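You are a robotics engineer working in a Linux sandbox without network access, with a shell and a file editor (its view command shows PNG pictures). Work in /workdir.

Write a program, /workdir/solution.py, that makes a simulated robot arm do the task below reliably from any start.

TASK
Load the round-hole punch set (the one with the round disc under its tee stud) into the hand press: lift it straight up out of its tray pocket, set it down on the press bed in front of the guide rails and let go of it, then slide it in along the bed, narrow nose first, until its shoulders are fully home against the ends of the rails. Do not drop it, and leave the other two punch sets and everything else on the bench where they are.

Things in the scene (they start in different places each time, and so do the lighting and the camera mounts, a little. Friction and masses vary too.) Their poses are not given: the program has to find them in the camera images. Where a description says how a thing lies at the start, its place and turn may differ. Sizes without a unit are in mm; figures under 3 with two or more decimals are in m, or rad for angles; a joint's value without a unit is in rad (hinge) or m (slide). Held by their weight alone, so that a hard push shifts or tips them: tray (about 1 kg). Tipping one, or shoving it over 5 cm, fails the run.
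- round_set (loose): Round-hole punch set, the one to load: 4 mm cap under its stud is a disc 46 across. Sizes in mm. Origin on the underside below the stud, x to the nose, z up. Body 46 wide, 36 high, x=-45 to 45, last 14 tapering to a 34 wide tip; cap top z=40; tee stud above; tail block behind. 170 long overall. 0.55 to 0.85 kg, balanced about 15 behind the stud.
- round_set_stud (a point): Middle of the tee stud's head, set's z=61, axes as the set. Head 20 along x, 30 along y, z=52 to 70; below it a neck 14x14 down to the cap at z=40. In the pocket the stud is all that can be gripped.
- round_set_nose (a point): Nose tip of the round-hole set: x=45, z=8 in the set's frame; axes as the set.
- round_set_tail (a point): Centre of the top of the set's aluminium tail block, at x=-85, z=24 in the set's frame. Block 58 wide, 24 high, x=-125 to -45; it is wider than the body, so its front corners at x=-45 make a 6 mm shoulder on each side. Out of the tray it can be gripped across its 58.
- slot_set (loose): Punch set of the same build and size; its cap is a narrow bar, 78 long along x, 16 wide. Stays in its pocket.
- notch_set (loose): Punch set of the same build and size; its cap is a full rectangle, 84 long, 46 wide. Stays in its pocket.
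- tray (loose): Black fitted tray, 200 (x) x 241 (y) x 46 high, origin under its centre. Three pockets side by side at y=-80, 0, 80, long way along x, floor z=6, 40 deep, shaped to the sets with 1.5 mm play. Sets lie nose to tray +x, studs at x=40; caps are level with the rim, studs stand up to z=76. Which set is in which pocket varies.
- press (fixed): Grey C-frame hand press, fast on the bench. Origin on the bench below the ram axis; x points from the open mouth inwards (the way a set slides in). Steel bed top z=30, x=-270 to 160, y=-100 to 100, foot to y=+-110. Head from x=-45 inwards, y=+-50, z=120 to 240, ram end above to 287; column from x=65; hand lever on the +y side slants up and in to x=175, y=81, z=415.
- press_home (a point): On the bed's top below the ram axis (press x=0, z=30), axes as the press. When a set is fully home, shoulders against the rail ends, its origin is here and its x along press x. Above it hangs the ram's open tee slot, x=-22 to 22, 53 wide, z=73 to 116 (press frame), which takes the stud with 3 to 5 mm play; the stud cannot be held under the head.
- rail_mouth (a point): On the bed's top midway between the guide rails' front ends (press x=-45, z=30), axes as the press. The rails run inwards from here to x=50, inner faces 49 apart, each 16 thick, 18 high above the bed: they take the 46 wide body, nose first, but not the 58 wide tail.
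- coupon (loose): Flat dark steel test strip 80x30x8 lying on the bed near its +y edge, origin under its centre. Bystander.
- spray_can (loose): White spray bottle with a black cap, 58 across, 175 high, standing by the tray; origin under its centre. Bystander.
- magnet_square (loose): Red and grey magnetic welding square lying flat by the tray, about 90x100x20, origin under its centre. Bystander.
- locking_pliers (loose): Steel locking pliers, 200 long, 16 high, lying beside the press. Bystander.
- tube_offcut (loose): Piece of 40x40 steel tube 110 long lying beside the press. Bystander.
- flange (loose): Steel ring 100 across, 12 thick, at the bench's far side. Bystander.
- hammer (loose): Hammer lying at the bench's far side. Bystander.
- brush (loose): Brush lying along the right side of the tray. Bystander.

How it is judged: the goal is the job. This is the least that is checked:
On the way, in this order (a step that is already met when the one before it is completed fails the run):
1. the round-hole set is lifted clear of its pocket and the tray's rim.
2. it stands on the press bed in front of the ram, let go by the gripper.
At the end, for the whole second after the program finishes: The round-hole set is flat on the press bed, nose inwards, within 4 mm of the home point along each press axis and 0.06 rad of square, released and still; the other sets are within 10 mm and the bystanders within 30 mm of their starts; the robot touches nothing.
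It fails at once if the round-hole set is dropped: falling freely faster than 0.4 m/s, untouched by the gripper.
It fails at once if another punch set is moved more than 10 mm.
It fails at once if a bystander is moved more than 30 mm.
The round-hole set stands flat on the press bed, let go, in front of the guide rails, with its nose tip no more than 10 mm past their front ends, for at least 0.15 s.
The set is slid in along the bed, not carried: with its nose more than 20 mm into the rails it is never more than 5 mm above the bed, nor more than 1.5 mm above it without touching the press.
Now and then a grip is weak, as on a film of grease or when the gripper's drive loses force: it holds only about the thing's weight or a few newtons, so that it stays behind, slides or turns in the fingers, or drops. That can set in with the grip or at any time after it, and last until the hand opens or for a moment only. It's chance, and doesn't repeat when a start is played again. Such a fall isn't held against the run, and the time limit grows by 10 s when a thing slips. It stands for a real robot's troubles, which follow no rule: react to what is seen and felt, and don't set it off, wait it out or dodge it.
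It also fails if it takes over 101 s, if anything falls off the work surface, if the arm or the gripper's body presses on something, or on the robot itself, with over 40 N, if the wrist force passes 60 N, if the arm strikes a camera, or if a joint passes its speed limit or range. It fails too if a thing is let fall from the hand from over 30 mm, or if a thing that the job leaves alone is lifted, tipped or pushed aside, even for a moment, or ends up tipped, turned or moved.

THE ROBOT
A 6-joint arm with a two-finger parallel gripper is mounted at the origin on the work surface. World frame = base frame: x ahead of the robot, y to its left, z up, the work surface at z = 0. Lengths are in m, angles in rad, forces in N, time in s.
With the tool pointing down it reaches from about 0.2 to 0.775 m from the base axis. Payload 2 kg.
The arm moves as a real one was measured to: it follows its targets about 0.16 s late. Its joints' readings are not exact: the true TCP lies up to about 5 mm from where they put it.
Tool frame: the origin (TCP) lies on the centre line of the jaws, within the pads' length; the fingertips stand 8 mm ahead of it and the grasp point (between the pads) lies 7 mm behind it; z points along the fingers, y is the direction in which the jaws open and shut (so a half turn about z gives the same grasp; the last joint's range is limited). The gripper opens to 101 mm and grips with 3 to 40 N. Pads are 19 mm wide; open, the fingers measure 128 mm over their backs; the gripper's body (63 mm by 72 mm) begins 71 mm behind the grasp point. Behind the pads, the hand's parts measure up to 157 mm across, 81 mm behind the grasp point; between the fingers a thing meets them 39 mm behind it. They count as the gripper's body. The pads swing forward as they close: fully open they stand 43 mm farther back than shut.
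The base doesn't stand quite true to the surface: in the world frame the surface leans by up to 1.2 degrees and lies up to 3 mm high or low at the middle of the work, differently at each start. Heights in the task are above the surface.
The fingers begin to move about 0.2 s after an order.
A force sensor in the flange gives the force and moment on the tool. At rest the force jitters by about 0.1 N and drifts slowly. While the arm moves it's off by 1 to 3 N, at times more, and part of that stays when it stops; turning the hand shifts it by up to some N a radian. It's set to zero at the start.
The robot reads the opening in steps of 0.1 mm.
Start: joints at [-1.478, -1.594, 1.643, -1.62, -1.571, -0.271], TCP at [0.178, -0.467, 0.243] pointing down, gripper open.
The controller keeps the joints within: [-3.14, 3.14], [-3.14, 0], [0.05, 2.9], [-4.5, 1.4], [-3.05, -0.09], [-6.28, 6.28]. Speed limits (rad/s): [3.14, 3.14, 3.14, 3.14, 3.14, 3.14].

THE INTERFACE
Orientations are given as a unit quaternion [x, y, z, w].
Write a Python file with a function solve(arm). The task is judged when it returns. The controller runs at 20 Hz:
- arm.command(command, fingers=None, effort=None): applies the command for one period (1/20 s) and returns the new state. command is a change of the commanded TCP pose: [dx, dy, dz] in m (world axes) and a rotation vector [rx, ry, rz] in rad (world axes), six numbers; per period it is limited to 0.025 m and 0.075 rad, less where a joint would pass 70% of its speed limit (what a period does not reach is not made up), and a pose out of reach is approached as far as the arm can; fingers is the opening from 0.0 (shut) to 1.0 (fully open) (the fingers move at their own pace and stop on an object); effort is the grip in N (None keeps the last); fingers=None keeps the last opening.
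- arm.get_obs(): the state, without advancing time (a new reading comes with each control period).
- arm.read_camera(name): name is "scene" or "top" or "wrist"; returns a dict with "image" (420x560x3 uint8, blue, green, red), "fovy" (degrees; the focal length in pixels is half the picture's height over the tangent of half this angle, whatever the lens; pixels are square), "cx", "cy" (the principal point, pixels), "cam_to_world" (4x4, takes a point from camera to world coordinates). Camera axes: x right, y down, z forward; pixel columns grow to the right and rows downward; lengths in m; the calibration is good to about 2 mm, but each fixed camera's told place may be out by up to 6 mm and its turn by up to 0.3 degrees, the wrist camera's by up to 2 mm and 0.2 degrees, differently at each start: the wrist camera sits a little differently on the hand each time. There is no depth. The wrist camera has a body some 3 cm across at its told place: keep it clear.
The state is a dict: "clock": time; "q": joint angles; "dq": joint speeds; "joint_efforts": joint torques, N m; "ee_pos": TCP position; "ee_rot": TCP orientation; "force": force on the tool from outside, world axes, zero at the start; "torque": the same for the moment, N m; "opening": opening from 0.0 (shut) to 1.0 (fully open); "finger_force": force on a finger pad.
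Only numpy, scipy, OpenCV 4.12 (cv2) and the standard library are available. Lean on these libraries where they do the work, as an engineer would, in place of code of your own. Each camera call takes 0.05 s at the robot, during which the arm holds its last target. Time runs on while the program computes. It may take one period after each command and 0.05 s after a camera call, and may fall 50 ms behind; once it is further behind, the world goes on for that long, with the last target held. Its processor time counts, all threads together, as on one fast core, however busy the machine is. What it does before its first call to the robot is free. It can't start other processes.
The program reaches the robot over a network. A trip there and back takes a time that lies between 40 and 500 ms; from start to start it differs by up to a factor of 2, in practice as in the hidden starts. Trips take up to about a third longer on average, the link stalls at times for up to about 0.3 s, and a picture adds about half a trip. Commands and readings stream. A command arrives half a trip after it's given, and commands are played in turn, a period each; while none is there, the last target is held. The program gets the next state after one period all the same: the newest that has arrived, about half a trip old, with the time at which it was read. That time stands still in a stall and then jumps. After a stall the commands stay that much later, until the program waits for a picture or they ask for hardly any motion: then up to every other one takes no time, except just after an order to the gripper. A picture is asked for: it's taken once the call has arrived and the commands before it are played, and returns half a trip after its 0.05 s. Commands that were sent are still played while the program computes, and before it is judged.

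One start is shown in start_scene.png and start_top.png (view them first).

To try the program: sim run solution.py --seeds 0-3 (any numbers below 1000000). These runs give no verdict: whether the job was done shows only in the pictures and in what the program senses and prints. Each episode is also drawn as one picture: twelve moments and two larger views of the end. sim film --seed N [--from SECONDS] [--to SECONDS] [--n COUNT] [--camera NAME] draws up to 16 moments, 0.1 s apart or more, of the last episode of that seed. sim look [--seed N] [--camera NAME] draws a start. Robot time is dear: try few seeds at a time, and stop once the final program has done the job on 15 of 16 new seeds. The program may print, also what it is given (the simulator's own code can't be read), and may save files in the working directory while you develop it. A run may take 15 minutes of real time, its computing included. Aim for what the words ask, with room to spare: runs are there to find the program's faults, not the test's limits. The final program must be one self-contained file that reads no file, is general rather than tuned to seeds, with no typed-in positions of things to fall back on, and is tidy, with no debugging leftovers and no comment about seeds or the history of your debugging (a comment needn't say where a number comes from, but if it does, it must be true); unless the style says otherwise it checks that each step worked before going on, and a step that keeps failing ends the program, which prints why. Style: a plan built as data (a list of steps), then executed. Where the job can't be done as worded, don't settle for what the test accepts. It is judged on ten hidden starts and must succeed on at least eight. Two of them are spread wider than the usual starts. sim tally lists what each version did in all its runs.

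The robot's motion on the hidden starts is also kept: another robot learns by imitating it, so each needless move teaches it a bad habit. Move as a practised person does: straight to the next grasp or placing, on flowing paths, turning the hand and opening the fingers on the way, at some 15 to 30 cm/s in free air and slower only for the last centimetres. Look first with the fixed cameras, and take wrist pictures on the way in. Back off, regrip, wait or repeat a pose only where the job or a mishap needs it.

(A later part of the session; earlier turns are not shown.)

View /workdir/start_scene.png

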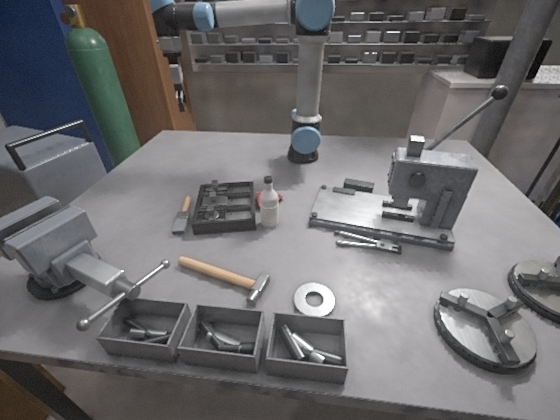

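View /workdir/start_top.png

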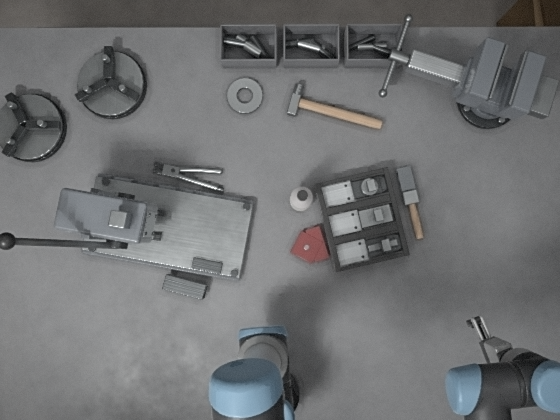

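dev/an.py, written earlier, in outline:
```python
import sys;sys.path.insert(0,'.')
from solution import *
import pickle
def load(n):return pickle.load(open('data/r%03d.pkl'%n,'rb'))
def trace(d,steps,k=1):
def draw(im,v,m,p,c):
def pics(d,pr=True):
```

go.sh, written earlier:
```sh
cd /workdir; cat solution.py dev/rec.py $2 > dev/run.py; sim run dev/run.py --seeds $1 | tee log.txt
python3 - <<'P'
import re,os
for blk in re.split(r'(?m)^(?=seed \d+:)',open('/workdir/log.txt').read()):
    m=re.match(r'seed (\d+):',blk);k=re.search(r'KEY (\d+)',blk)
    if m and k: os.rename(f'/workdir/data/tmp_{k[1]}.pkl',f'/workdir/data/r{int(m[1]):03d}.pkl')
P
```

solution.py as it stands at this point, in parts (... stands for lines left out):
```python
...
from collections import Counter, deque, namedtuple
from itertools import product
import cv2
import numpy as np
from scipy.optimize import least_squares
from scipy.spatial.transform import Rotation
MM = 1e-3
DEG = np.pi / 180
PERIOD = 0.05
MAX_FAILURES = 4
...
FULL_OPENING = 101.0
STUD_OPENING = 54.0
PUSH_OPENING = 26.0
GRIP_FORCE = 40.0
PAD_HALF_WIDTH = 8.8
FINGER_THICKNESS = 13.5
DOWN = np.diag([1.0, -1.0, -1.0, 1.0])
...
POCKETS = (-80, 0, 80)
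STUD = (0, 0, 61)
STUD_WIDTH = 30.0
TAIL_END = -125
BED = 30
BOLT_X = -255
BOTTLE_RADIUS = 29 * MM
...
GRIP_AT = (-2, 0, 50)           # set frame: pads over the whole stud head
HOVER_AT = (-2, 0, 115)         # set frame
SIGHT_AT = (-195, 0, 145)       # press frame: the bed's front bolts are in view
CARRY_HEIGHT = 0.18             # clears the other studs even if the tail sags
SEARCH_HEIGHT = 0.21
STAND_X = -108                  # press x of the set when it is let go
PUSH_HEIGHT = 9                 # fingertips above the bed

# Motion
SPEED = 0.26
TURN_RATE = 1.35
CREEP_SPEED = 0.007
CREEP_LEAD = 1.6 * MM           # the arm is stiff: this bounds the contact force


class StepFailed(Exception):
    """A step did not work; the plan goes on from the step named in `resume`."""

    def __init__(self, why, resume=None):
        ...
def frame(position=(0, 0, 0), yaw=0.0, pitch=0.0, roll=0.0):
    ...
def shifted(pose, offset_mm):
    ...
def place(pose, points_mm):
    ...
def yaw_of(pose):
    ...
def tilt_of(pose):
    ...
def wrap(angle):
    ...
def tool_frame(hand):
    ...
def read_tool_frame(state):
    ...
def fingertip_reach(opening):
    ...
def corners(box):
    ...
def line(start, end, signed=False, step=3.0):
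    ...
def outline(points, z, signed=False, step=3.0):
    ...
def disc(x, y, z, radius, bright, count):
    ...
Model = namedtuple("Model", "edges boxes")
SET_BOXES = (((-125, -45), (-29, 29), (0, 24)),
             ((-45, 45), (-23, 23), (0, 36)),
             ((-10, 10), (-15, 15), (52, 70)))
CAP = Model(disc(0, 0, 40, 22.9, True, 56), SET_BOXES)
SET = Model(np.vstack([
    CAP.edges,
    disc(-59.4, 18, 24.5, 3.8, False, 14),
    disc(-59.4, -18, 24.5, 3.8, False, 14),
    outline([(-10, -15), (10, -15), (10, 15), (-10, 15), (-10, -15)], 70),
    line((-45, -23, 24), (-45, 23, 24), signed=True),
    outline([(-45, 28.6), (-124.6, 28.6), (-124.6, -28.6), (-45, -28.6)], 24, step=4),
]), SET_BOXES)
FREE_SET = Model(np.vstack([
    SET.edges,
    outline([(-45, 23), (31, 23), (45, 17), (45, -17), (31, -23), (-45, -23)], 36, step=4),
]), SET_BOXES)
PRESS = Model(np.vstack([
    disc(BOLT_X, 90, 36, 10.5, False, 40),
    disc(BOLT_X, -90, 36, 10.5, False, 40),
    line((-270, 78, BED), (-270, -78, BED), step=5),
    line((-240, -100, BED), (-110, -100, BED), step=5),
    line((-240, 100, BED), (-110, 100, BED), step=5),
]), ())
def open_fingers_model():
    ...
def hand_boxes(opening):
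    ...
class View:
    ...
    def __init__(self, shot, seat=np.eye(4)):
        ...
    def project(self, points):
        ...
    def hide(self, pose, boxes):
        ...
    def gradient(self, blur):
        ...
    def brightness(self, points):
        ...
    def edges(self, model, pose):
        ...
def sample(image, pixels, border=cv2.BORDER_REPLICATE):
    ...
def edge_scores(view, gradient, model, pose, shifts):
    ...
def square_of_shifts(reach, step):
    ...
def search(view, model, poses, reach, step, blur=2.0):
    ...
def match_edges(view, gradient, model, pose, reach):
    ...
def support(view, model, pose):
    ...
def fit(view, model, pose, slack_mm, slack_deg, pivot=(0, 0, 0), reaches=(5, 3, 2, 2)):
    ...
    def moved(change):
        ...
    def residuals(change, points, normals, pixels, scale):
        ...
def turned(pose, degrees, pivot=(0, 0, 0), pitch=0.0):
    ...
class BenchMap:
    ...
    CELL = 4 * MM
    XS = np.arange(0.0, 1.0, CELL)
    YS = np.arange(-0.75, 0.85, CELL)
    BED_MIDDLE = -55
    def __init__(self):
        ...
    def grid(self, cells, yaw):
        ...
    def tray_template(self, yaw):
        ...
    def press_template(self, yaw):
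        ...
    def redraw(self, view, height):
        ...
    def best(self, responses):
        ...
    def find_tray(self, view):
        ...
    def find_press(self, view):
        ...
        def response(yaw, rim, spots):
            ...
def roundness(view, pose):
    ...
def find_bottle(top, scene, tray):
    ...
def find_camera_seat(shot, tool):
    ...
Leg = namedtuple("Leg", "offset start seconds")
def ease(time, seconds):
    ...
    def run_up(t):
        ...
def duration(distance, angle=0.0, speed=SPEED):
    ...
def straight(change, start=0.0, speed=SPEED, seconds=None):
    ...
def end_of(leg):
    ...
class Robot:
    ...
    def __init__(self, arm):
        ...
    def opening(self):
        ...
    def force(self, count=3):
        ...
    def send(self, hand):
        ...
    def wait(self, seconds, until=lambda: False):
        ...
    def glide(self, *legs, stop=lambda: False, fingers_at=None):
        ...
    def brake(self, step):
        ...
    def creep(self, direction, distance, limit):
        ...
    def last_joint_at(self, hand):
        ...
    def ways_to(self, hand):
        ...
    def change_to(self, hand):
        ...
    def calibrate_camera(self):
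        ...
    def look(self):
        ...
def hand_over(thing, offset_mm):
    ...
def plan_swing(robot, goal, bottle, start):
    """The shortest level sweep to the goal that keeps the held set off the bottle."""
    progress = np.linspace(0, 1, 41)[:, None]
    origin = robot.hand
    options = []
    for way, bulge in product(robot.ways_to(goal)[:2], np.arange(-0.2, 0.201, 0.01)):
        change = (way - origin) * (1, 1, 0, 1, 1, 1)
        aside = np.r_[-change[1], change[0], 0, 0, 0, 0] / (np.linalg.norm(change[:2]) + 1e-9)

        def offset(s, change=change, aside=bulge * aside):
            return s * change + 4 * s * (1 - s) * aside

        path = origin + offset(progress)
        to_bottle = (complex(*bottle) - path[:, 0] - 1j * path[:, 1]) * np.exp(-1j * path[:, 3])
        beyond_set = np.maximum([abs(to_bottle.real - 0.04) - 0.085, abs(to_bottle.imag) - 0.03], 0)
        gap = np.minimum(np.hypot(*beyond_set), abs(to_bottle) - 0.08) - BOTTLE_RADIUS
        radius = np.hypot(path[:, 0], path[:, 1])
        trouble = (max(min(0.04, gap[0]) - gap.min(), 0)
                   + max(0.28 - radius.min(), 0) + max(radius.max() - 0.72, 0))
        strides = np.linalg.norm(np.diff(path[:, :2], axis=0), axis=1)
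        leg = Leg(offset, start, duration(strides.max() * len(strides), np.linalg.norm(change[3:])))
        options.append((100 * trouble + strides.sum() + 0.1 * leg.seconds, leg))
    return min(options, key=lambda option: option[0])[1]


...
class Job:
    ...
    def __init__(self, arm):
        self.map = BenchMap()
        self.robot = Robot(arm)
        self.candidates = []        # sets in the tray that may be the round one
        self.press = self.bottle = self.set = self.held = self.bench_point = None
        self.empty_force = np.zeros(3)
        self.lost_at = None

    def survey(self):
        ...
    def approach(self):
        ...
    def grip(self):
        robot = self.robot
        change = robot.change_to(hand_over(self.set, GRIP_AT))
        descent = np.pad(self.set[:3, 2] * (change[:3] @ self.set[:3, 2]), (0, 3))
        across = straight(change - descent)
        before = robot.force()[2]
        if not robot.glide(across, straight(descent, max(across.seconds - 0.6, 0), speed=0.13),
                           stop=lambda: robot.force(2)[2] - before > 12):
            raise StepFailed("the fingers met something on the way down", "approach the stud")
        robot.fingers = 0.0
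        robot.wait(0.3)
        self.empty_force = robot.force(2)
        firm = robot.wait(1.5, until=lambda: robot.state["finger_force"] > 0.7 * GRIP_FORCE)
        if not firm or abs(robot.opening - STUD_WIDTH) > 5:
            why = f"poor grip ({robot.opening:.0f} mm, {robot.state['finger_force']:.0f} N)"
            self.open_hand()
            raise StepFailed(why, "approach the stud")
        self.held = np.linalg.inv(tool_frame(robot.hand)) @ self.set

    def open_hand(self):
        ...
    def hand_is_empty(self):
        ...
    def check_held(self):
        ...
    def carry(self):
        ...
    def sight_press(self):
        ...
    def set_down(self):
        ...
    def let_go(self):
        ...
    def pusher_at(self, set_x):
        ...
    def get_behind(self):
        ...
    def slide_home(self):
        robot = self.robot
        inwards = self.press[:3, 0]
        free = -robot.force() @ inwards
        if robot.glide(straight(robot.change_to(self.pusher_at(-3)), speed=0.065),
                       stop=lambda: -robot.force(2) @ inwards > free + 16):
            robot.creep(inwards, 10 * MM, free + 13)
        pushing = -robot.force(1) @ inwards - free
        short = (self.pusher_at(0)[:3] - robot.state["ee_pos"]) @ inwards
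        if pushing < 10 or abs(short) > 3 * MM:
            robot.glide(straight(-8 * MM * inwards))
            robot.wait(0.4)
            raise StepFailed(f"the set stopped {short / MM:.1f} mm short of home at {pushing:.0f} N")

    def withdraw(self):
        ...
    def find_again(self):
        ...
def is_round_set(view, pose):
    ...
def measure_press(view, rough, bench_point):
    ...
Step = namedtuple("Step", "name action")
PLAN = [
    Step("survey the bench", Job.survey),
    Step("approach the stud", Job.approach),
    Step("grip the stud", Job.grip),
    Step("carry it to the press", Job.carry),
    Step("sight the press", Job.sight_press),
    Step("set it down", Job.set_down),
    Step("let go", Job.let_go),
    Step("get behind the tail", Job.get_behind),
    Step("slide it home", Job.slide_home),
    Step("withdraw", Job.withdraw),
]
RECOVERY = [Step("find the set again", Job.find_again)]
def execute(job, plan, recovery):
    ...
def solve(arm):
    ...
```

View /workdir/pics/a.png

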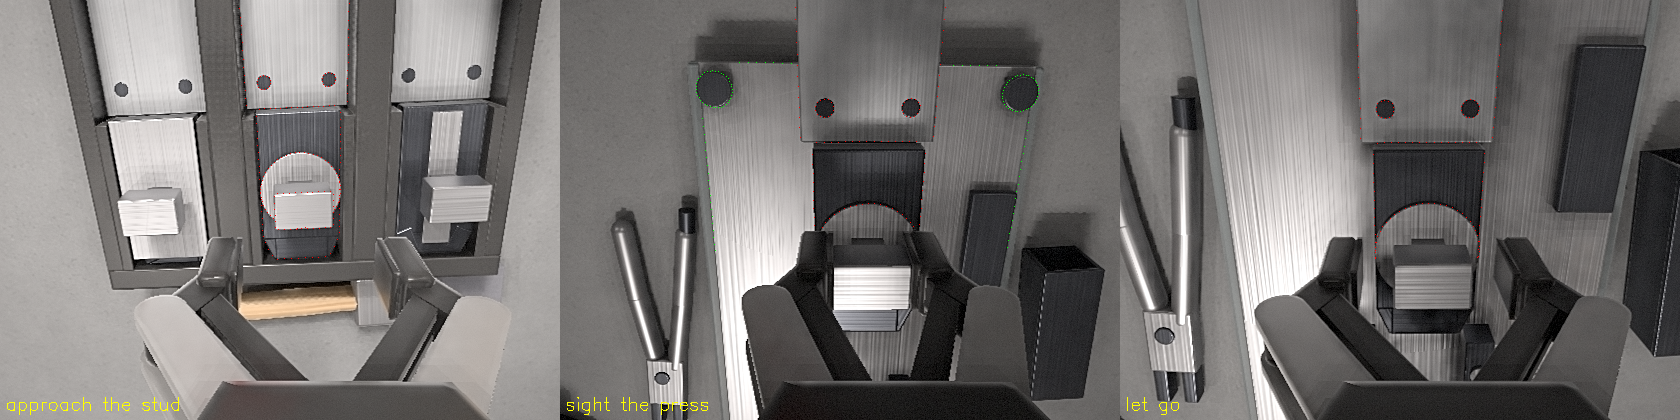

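```bash
cd /workdir; python3 - <<'E'
s=open('solution.py').read()
s=s.replace("CREEP_LEAD = 1.6 * MM ","CREEP_LEAD = 2.6 * MM ").replace("CREEP_SPEED = 0.007","CREEP_SPEED = 0.006")
s=s.replace("        self.empty_force = np.zeros(3)\n","").replace("        robot.wait(0.3)\n        self.empty_force = robot.force(2)\n","")
s=s.replace("firm = robot.wait(1.5,","firm = robot.wait(1.8,")
s=s.replace("free + 13)","free + 11)").replace("pushing < 10 or","pushing < 9 or")
s=s.replace("options.append((100 * trouble + strides.sum() + 0.1 * leg.seconds, leg))","closeness = np.maximum(0.08 - gap, 0).mean()\n        options.append((100 * trouble + 5 * closeness + strides.sum() + 0.1 * leg.seconds, leg))")
open('solution.py','w').write(s)
E
bash dev/go.sh 3-8; python3 dev/an.py 3 4 5 6 7 8
```

```text
seed 3: ran (24.63 s, 0.64 s of it while the program computed)
  peaks (forces smoothed over 0.04 s; joint_speed as a share of its limit): {'wrist_N': 25.18, 'joint_speed': 0.48}
  printed:
    The round-hole set is home.
    KEY 971444 survey@0.0 approach@4.8 grip@6.5 carry@11.4 sight@11.9 set@14.7 let@15.7 get@17.4 slide@21.1 withdraw@22.3
seed 4: ran (23.12 s, 0.65 s of it while the program computed)
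  peaks (forces smoothed over 0.04 s; joint_speed as a share of its limit): {'wrist_N': 27.39, 'joint_speed': 0.56}
  printed:
    The round-hole set is home.
    KEY 443450 survey@0.0 approach@4.8 grip@6.5 carry@10.0 sight@10.5 set@13.0 let@14.2 get@15.9 slide@19.4 withdraw@20.7
seed 5: ran (24.44 s, 0.62 s of it while the program computed)
  peaks (forces smoothed over 0.04 s; joint_speed as a share of its limit): {'wrist_N': 24.34, 'joint_speed': 0.37}
  printed:
    The round-hole set is home.
    KEY 850612 survey@0.0 approach@4.9 grip@6.7 carry@10.7 sight@11.2 set@14.0 let@15.2 get@16.9 slide@20.8 withdraw@22.0
seed 6: ran (35.57 s, 2.23 s of it while the program computed)
  peaks (forces smoothed over 0.04 s; joint_speed as a share of its limit): {'wrist_N': 26.52, 'joint_speed': 0.38}
  printed:
    let go: the set does not stand where it was put
    The round-hole set is home.
    KEY 626023 survey@0.0 approach@4.2 grip@5.9 carry@9.8 sight@10.2 set@14.3 let@15.4 find@16.6 approach@19.0 grip@20.8 carry@23.0 sight@23.3 set@26.2 let@27.2 get@28.9 slide@32.4 withdraw@33.5
seed 7: ran (23.4 s, 0.53 s of it while the program computed)
  peaks (forces smoothed over 0.04 s; joint_speed as a share of its limit): {'wrist_N': 22.0, 'joint_speed': 0.48}
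  printed:
    The round-hole set is home.
    KEY 361447 survey@0.0 approach@4.3 grip@6.1 carry@10.4 sight@10.8 set@13.9 let@14.9 get@16.5 slide@20.0 withdraw@21.2
seed 8: ran (24.57 s, 0.61 s of it while the program computed)
  peaks (forces smoothed over 0.04 s; joint_speed as a share of its limit): {'wrist_N': 22.86, 'joint_speed': 0.35}
  printed:
    The round-hole set is home.
    KEY 853560 survey@0.0 approach@4.7 grip@6.4 carry@11.3 sight@11.8 set@15.2 let@16.1 get@17.6 slide@21.4 withdraw@22.5
seed 3 drawn, picture: /workdir/pics/film_34_3.png
seed 4 drawn, picture: /workdir/pics/film_34_4.png
seed 5 drawn, picture: /workdir/pics/film_34_5.png
seed 6 drawn, picture: /workdir/pics/film_34_6.png
seed 7 drawn, picture: /workdir/pics/film_34_7.png
seed 8 drawn, picture: /workdir/pics/film_34_8.png
6 run
seed 3
  approach [-5.8  0.5  0.5 -1.   0.2  0.3] sup 0.96 1.00
  sight: held [  1.3   0.7 -53.    0.2   2.4   0.2] sup 0.95 0.79 rough err [-11.4  -1.6   2.1  -1.1  -0.2   0. ]
  let go [-108.9   -0.    32.1    0.1   -0.4   -0.5] sup 0.91 0.77
   grip F0 [-2.8 -1.5 -0.5] min [-5.6 -2.5 -1.4] max [-1.8  0.3  8.2] ff min 0;   carry F0 [-3.7 -1.1  3.8] min [-3.8 -2.9 -8.7] max [1.  0.7 4.1] ff min 37
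   set it F0 [ 0.5 -1.  -7.1] min [-4.6 -2.5 -8.4] max [ 1.3  0.2 11.5] ff min 37;   get F0 [ 0.4 -1.1 -0.4] min [-0.4 -1.8 -2. ] max [1.1 0.5 0.2] ff min 0
   slide F0 [ 0.1 -1.2 -0.8] min [ -7.1 -15.   -1.6] max [ 1.1 -0.6  8.4] ff min 0
   stop, set x by vision -1.2
seed 4
  approach [-0.1  6.2  7.6  1.1  0.6 -1. ] sup 0.89 1.00
  sight: held [  2.3  -1.1 -51.5  -0.1  -0.7  -1.1] sup 1.00 0.83 rough err [-4.9  0.1 -0.9 -1.5 -0.7  0. ]
  let go [-107.4   -1.    32.7    0.2   -0.4   -0.4] sup 0.93 0.77
   grip F0 [7.1 1.6 0.3] min [ 4.4  1.2 -0.5] max [ 7.3  4.  17.2] ff min 0;   carry F0 [6.4 2.1 6.3] min [-0.5 -2.6 -8.5] max [8.1 2.6 6.4] ff min 35
   set it F0 [-0.4  1.  -6.5] min [-3.1 -0.2 -7.3] max [0.7 2.3 8.6] ff min 37;   get F0 [0.3 1.8 0.5] min [-0.9 -0.  -0.9] max [1.1 2.4 1. ] ff min 0
   slide F0 [ 0.4  0.9 -0.1] min [ -0.9 -11.9  -0.7] max [2.1 1.3 4.7] ff min 0
   stop, set x by vision -2.1
seed 5
  approach [-1.8  0.7 -0.7 -0.6  1.1 -1.5] sup 0.94 1.00
  sight: held [  1.5  -1.1 -51.2  -0.    0.9  -1.5] sup 0.90 0.76 rough err [-2.6 -7.1 -7.1 -2.7  0.8 -0.1]
  let go [-108.4   -0.6   30.     0.3    1.    -0. ] sup 0.90 0.79
   grip F0 [ 0.2 -5.6 -0. ] min [ 0.1 -6.6 -0.6] max [ 1.6 -5.   2. ] ff min 0;   carry F0 [-0.3 -5.2  5.2] min [-0.3 -6.7 -9.6] max [5.  0.4 5.2] ff min 36
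   set it F0 [ 1.7 -0.2 -8.4] min [ 0.1 -2.3 -8.8] max [2.4 0.8 4.1] ff min 37;   get F0 [ 0.8 -0.2  0.2] min [ 0.6 -0.6 -1.3] max [2.  1.2 1.6] ff min 0
   slide F0 [ 1.1 -0.5  0.2] min [ -0.  -15.6  -1.2] max [2.5 0.3 5.9] ff min 0
   stop, set x by vision -1.1
seed 6
  approach [-1.  -0.2  4.7  0.2  0.3 -0.7] sup 0.88 0.93
  sight: held [  0.5  -1.3 -57.5  -0.3   4.4  -0.7] sup 0.84 0.78 rough err [-5.6  2.7 -7.5 -1.   0.2 -0. ]
  let go [-111.6   -0.4   27.7    0.2    0.8   -0.2] sup 0.81 0.39
  find the [ 0.6  0.4  3.4  0.2 -1.1 -0. ] sup 0.97 1.00
  approach [-0.9  0.2 -3.8  0.2  2.2  0.3] sup 0.92 0.78
  sight: held [  0.9   0.2 -48.3   0.2   0.6   0.1] sup 0.93 0.81 rough err [ 0.1  0.1 -0.4  0.   0.   0. ]
  let go [-108.6   -0.5   29.6   -0.3   -0.    -0.1] sup 0.95 0.83
   grip F0 [-5.2 -6.9  0.4] min [-6.6 -7.  -0.5] max [1.2 0.4 8.4] ff min 0;   carry F0 [-3.6 -6.   4.4] min [-6.3 -9.5 -9.8] max [2.7 2.1 4.6] ff min 36
   set it F0 [ 0.4 -1.  -7.6] min [-2.  -2.8 -8.6] max [ 1.7  0.4 11.6] ff min 37;   get F0 [ 0.8 -0.5  0.5] min [-0.2 -1.7 -0.8] max [1.8 1.1 1.4] ff min 0
   slide F0 [-0.1 -0.1 -1. ] min [ -0.1 -14.6  -1.2] max [ 5.5 -0.1  1.1] ff min 0
   stop, set x by vision -1.5
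seed 7
  approach [-3.3  3.8  2.7  0.5 -0.3 -0.8] sup 0.90 1.00
  sight: held [  1.2  -0.3 -53.7   0.3   2.5  -0.9] sup 0.90 0.79 rough err [-5.8 -0.7 -6.7 -0.1  0.3  0. ]
  let go [-109.3   -0.6   31.     0.2    0.2   -0.6] sup 0.92 0.74
   grip F0 [-4.8 -1.2  0.2] min [-8.6 -1.5 -0.4] max [-4.1  1.8 19.5] ff min 0;   carry F0 [-5.3 -0.6  3.9] min [-5.6 -1.9 -7.9] max [0.5 1.9 3.9] ff min 38
   set it F0 [ 0.4 -1.  -6.3] min [-1.2 -3.2 -6.9] max [1.6 0.1 6.2] ff min 38;   get F0 [ 0.1 -1.9 -0.3] min [-0.8 -2.3 -0.7] max [1.1 0.2 1.3] ff min 0
   slide F0 [ 0.2 -1.   0.9] min [ -6.6 -15.5  -0.5] max [ 0.8 -0.9  7.5] ff min 0
   stop, set x by vision -1.5
seed 8
  approach [-0.4  2.3  4.4  1.5 -1.  -0.7] sup 0.89 0.94
  sight: held [  1.4  -0.3 -56.7   0.3   3.5  -0.7] sup 0.89 0.74 rough err [-6.6 -1.1  0.7 -0.1 -0.4 -0. ]
  let go [-110.1   -0.8   30.6    0.1   -0.4   -0.1] sup 0.93 0.81
   grip F0 [6.5 9.5 0.1] min [ 6.   8.1 -0.7] max [ 7.1 10.   2.3] ff min 0;   carry F0 [6.1 9.3 3.8] min [-3.6  1.4 -9.4] max [ 8.  11.4  3.8] ff min 37
   set it F0 [-0.6  0.5 -7.2] min [-3.1 -0.9 -8.6] max [ 0.7  1.9 10.5] ff min 37;   get F0 [-0.2  1.2  0. ] min [-1.1  0.2 -0.6] max [0.3 3.2 1.1] ff min 0
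   slide F0 [-0.5  1.2  0.2] min [ -1.  -12.8  -0.9] max [3.3 1.3 2.1] ff min 0
   stop, set x by vision -0.7
```

View /workdir/pics/a.png

```bash
cd /workdir; python3 -c "
import sys;sys.path.insert(0,'dev')
from an import *
for n in (6,8,7):
  d=load(n);d['log']=[l for l in d['log'] if l[2]['clock']<16];print(n)
  L=[l for l in d['log'] if l[0].startswith('set')];print(np.array([[l[2]['ee_pos'][2]*1e3,l[2]['force'][2]] for l in L[28::3]]).T)
  L=[l for l in d['log'] if l[0][:4] in('grip','carr')];print(np.array([[l[2]['ee_pos'][2]*1e3,l[2]['force'][2],l[2]['opening']*101,l[2]['finger_force']] for l in L[26:56]]).T)
"
```

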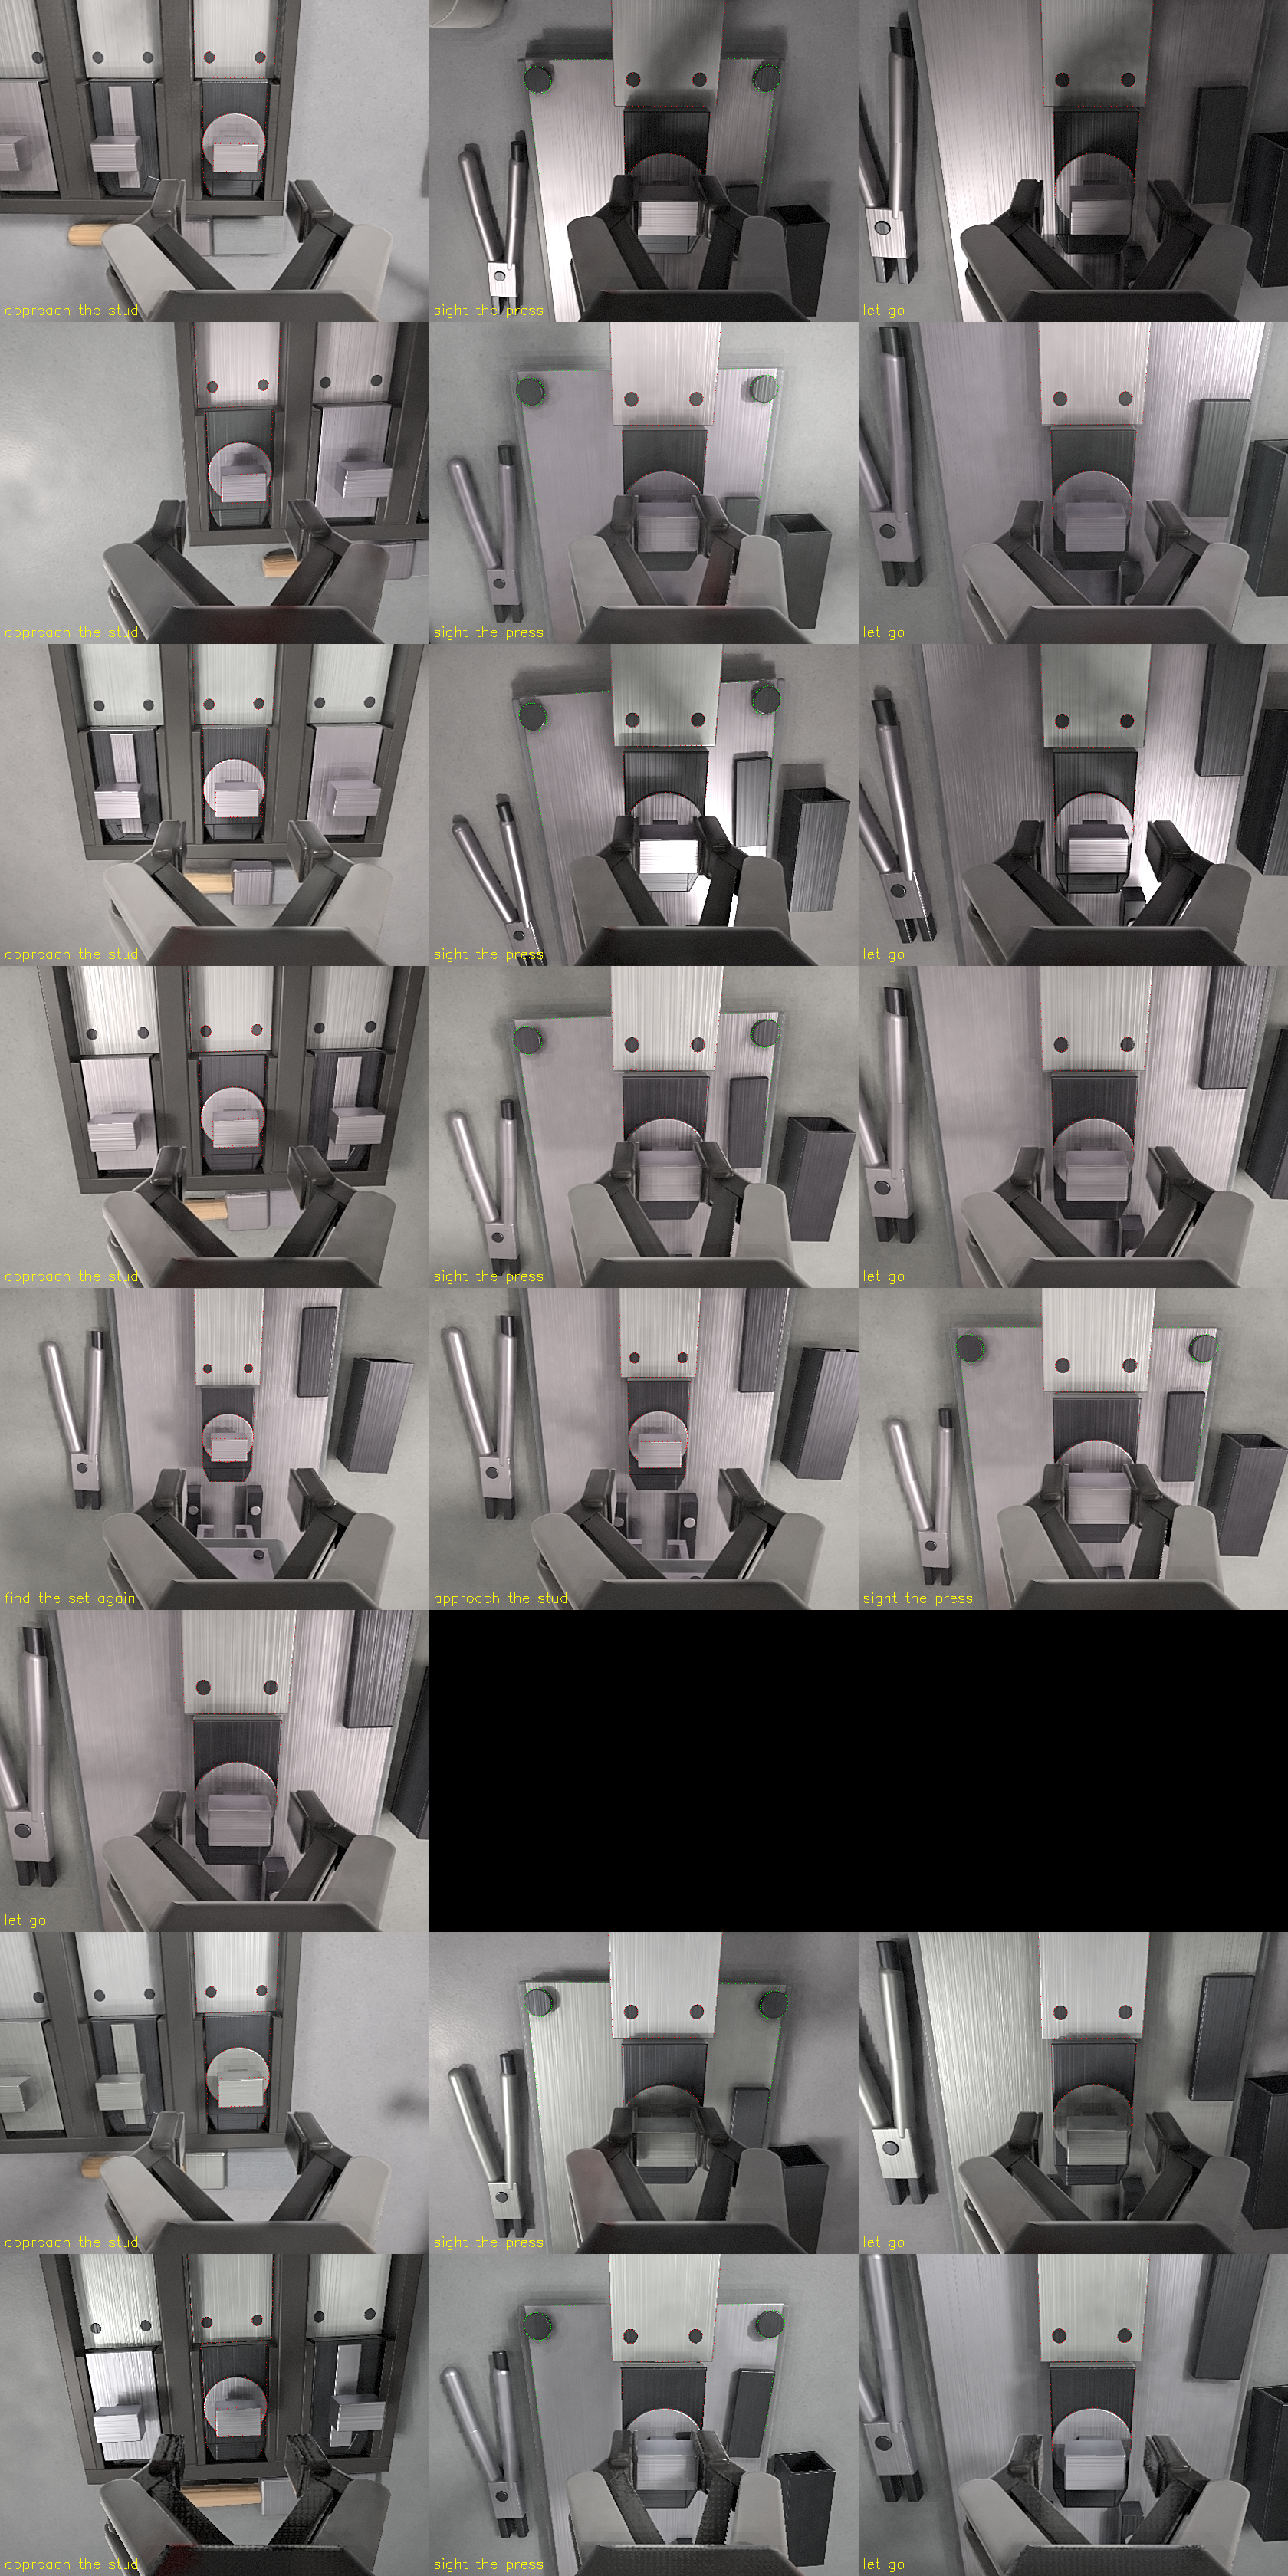

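```text
6
[[102.6  99.1  98.2  97.9  97.8  96.5  96.   95.2  94.3  93.3  92.5  91.6  90.8  89.9  89.   88.   87.3  87.1]
 [ -7.7  -8.   -7.8  -7.9  -7.7  -7.1  -7.4  -7.8  -7.9  -8.   -8.2  -8.4  -8.1  -7.9  -7.5  -8.3  -0.    9.3]]
[[ 60.8  60.8  60.7  60.7  60.9  61.   61.   61.   61.   61.   61.   61.1  61.2  61.4  62.5  64.5  67.5  71.4  75.5  82.3  86.8  97.8 104.5 112.6 121.  126.5 136.1 145.2 151.3 158.9]
 [  0.5   0.3   0.4   0.4   8.4   4.4   4.1   4.1   4.3   4.3   3.7   0.5  -4.2  -8.4  -9.   -9.5  -9.4  -9.8  -9.3  -9.4  -9.7  -8.9  -9.2  -8.2  -7.9  -8.6  -7.5  -7.5  -7.6  -7.3]
 [ 53.5  47.9  41.5  37.3  29.2  29.2  29.2  29.2  29.2  29.2  29.2  29.2  29.1  29.1  29.1  29.1  29.1  29.1  29.1  29.1  29.1  29.1  29.1  29.1  29.1  29.1  29.1  29.1  29.1  29.1]
 [  0.    0.    0.    0.   36.1  36.7  36.8  36.8  36.8  36.8  36.7  36.3  36.5  37.1  37.2  37.2  37.2  37.2  37.2  37.2  37.2  37.2  37.2  37.2  37.2  37.2  37.2  37.2  37.2  37.2]]
8
[[96.  91.6 90.5 90.1 89.3 88.5 87.6 86.7 85.7 84.9 84.1 83.4 83.3]
 [-7.4 -7.4 -6.8 -6.9 -7.2 -7.2 -7.6 -7.4 -7.3 -7.2 -6.8  0.3 10.5]]
[[ 60.5  60.4  60.4  60.3  60.3  60.6  60.6  60.6  60.6  60.6  60.6  60.6  60.6  60.7  60.8  61.6  63.3  65.9  69.6  72.6  79.9  87.5  93.6 101.4 109.5 117.8 127.5 134.4 143.6 151. ]
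 [  0.5   0.2   0.2  -0.    0.1   2.3   3.8   3.7   3.4   3.4   3.7   3.3   1.1  -3.7  -7.6  -8.5  -8.3  -8.   -8.9  -9.   -8.2  -7.7  -8.1  -9.4  -8.7  -9.   -7.7  -7.   -6.2  -7.1]
 [ 53.5  48.9  44.8  35.2  31.   29.   29.   29.   29.   29.   29.   29.   29.   29.   29.   29.   29.   29.   29.   29.   29.   29.   29.   29.   29.   29.   29.   29.   29.   29. ]
 [  0.    0.    0.    0.    0.   38.   38.   38.   38.   38.   38.   38.1  37.8  37.1  36.9  37.1  37.   37.1  37.1  37.   37.   37.   37.   37.1  37.1  37.   37.   37.   37.   37. ]]
7
[[115.3 106.   97.1  94.1  93.4  93.1  92.4  91.5  90.9  90.4]
 [ -6.4  -6.9  -5.6  -6.5  -5.9  -5.8  -5.9  -5.1  -0.    4.4]]
[[ 59.2  59.   58.8  58.8  58.7  58.8  58.8  59.   59.   59.   59.   59.   59.   59.   59.   59.1  59.2  59.6  60.8  62.9  66.   69.4  74.4  80.3  87.1  95.9 102.5 110.7 120.4 127.4]
 [  0.2   0.9   0.7   0.5   0.6   0.4  19.5   4.    3.9   3.8   3.7   3.9   3.7   3.8   2.9  -0.   -3.9  -6.2  -5.6  -6.5  -7.9  -7.4  -7.   -6.8  -7.   -6.2  -7.1  -6.3  -6.4  -6.7]
 [ 54.   54.   52.9  46.8  40.5  36.2  29.5  29.   29.   29.   29.   29.   29.   29.   29.   29.   29.   29.   29.   29.   29.   29.   29.   29.   29.   29.   29.   29.   29.   29. ]
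 [  0.    0.    0.    0.    0.    0.   22.   39.   39.   39.   39.   39.   39.   39.   39.   38.6  38.   37.8  37.8  37.8  37.8  37.8  37.8  37.8  37.8  37.8  37.8  37.8  37.8  37.8]]
```

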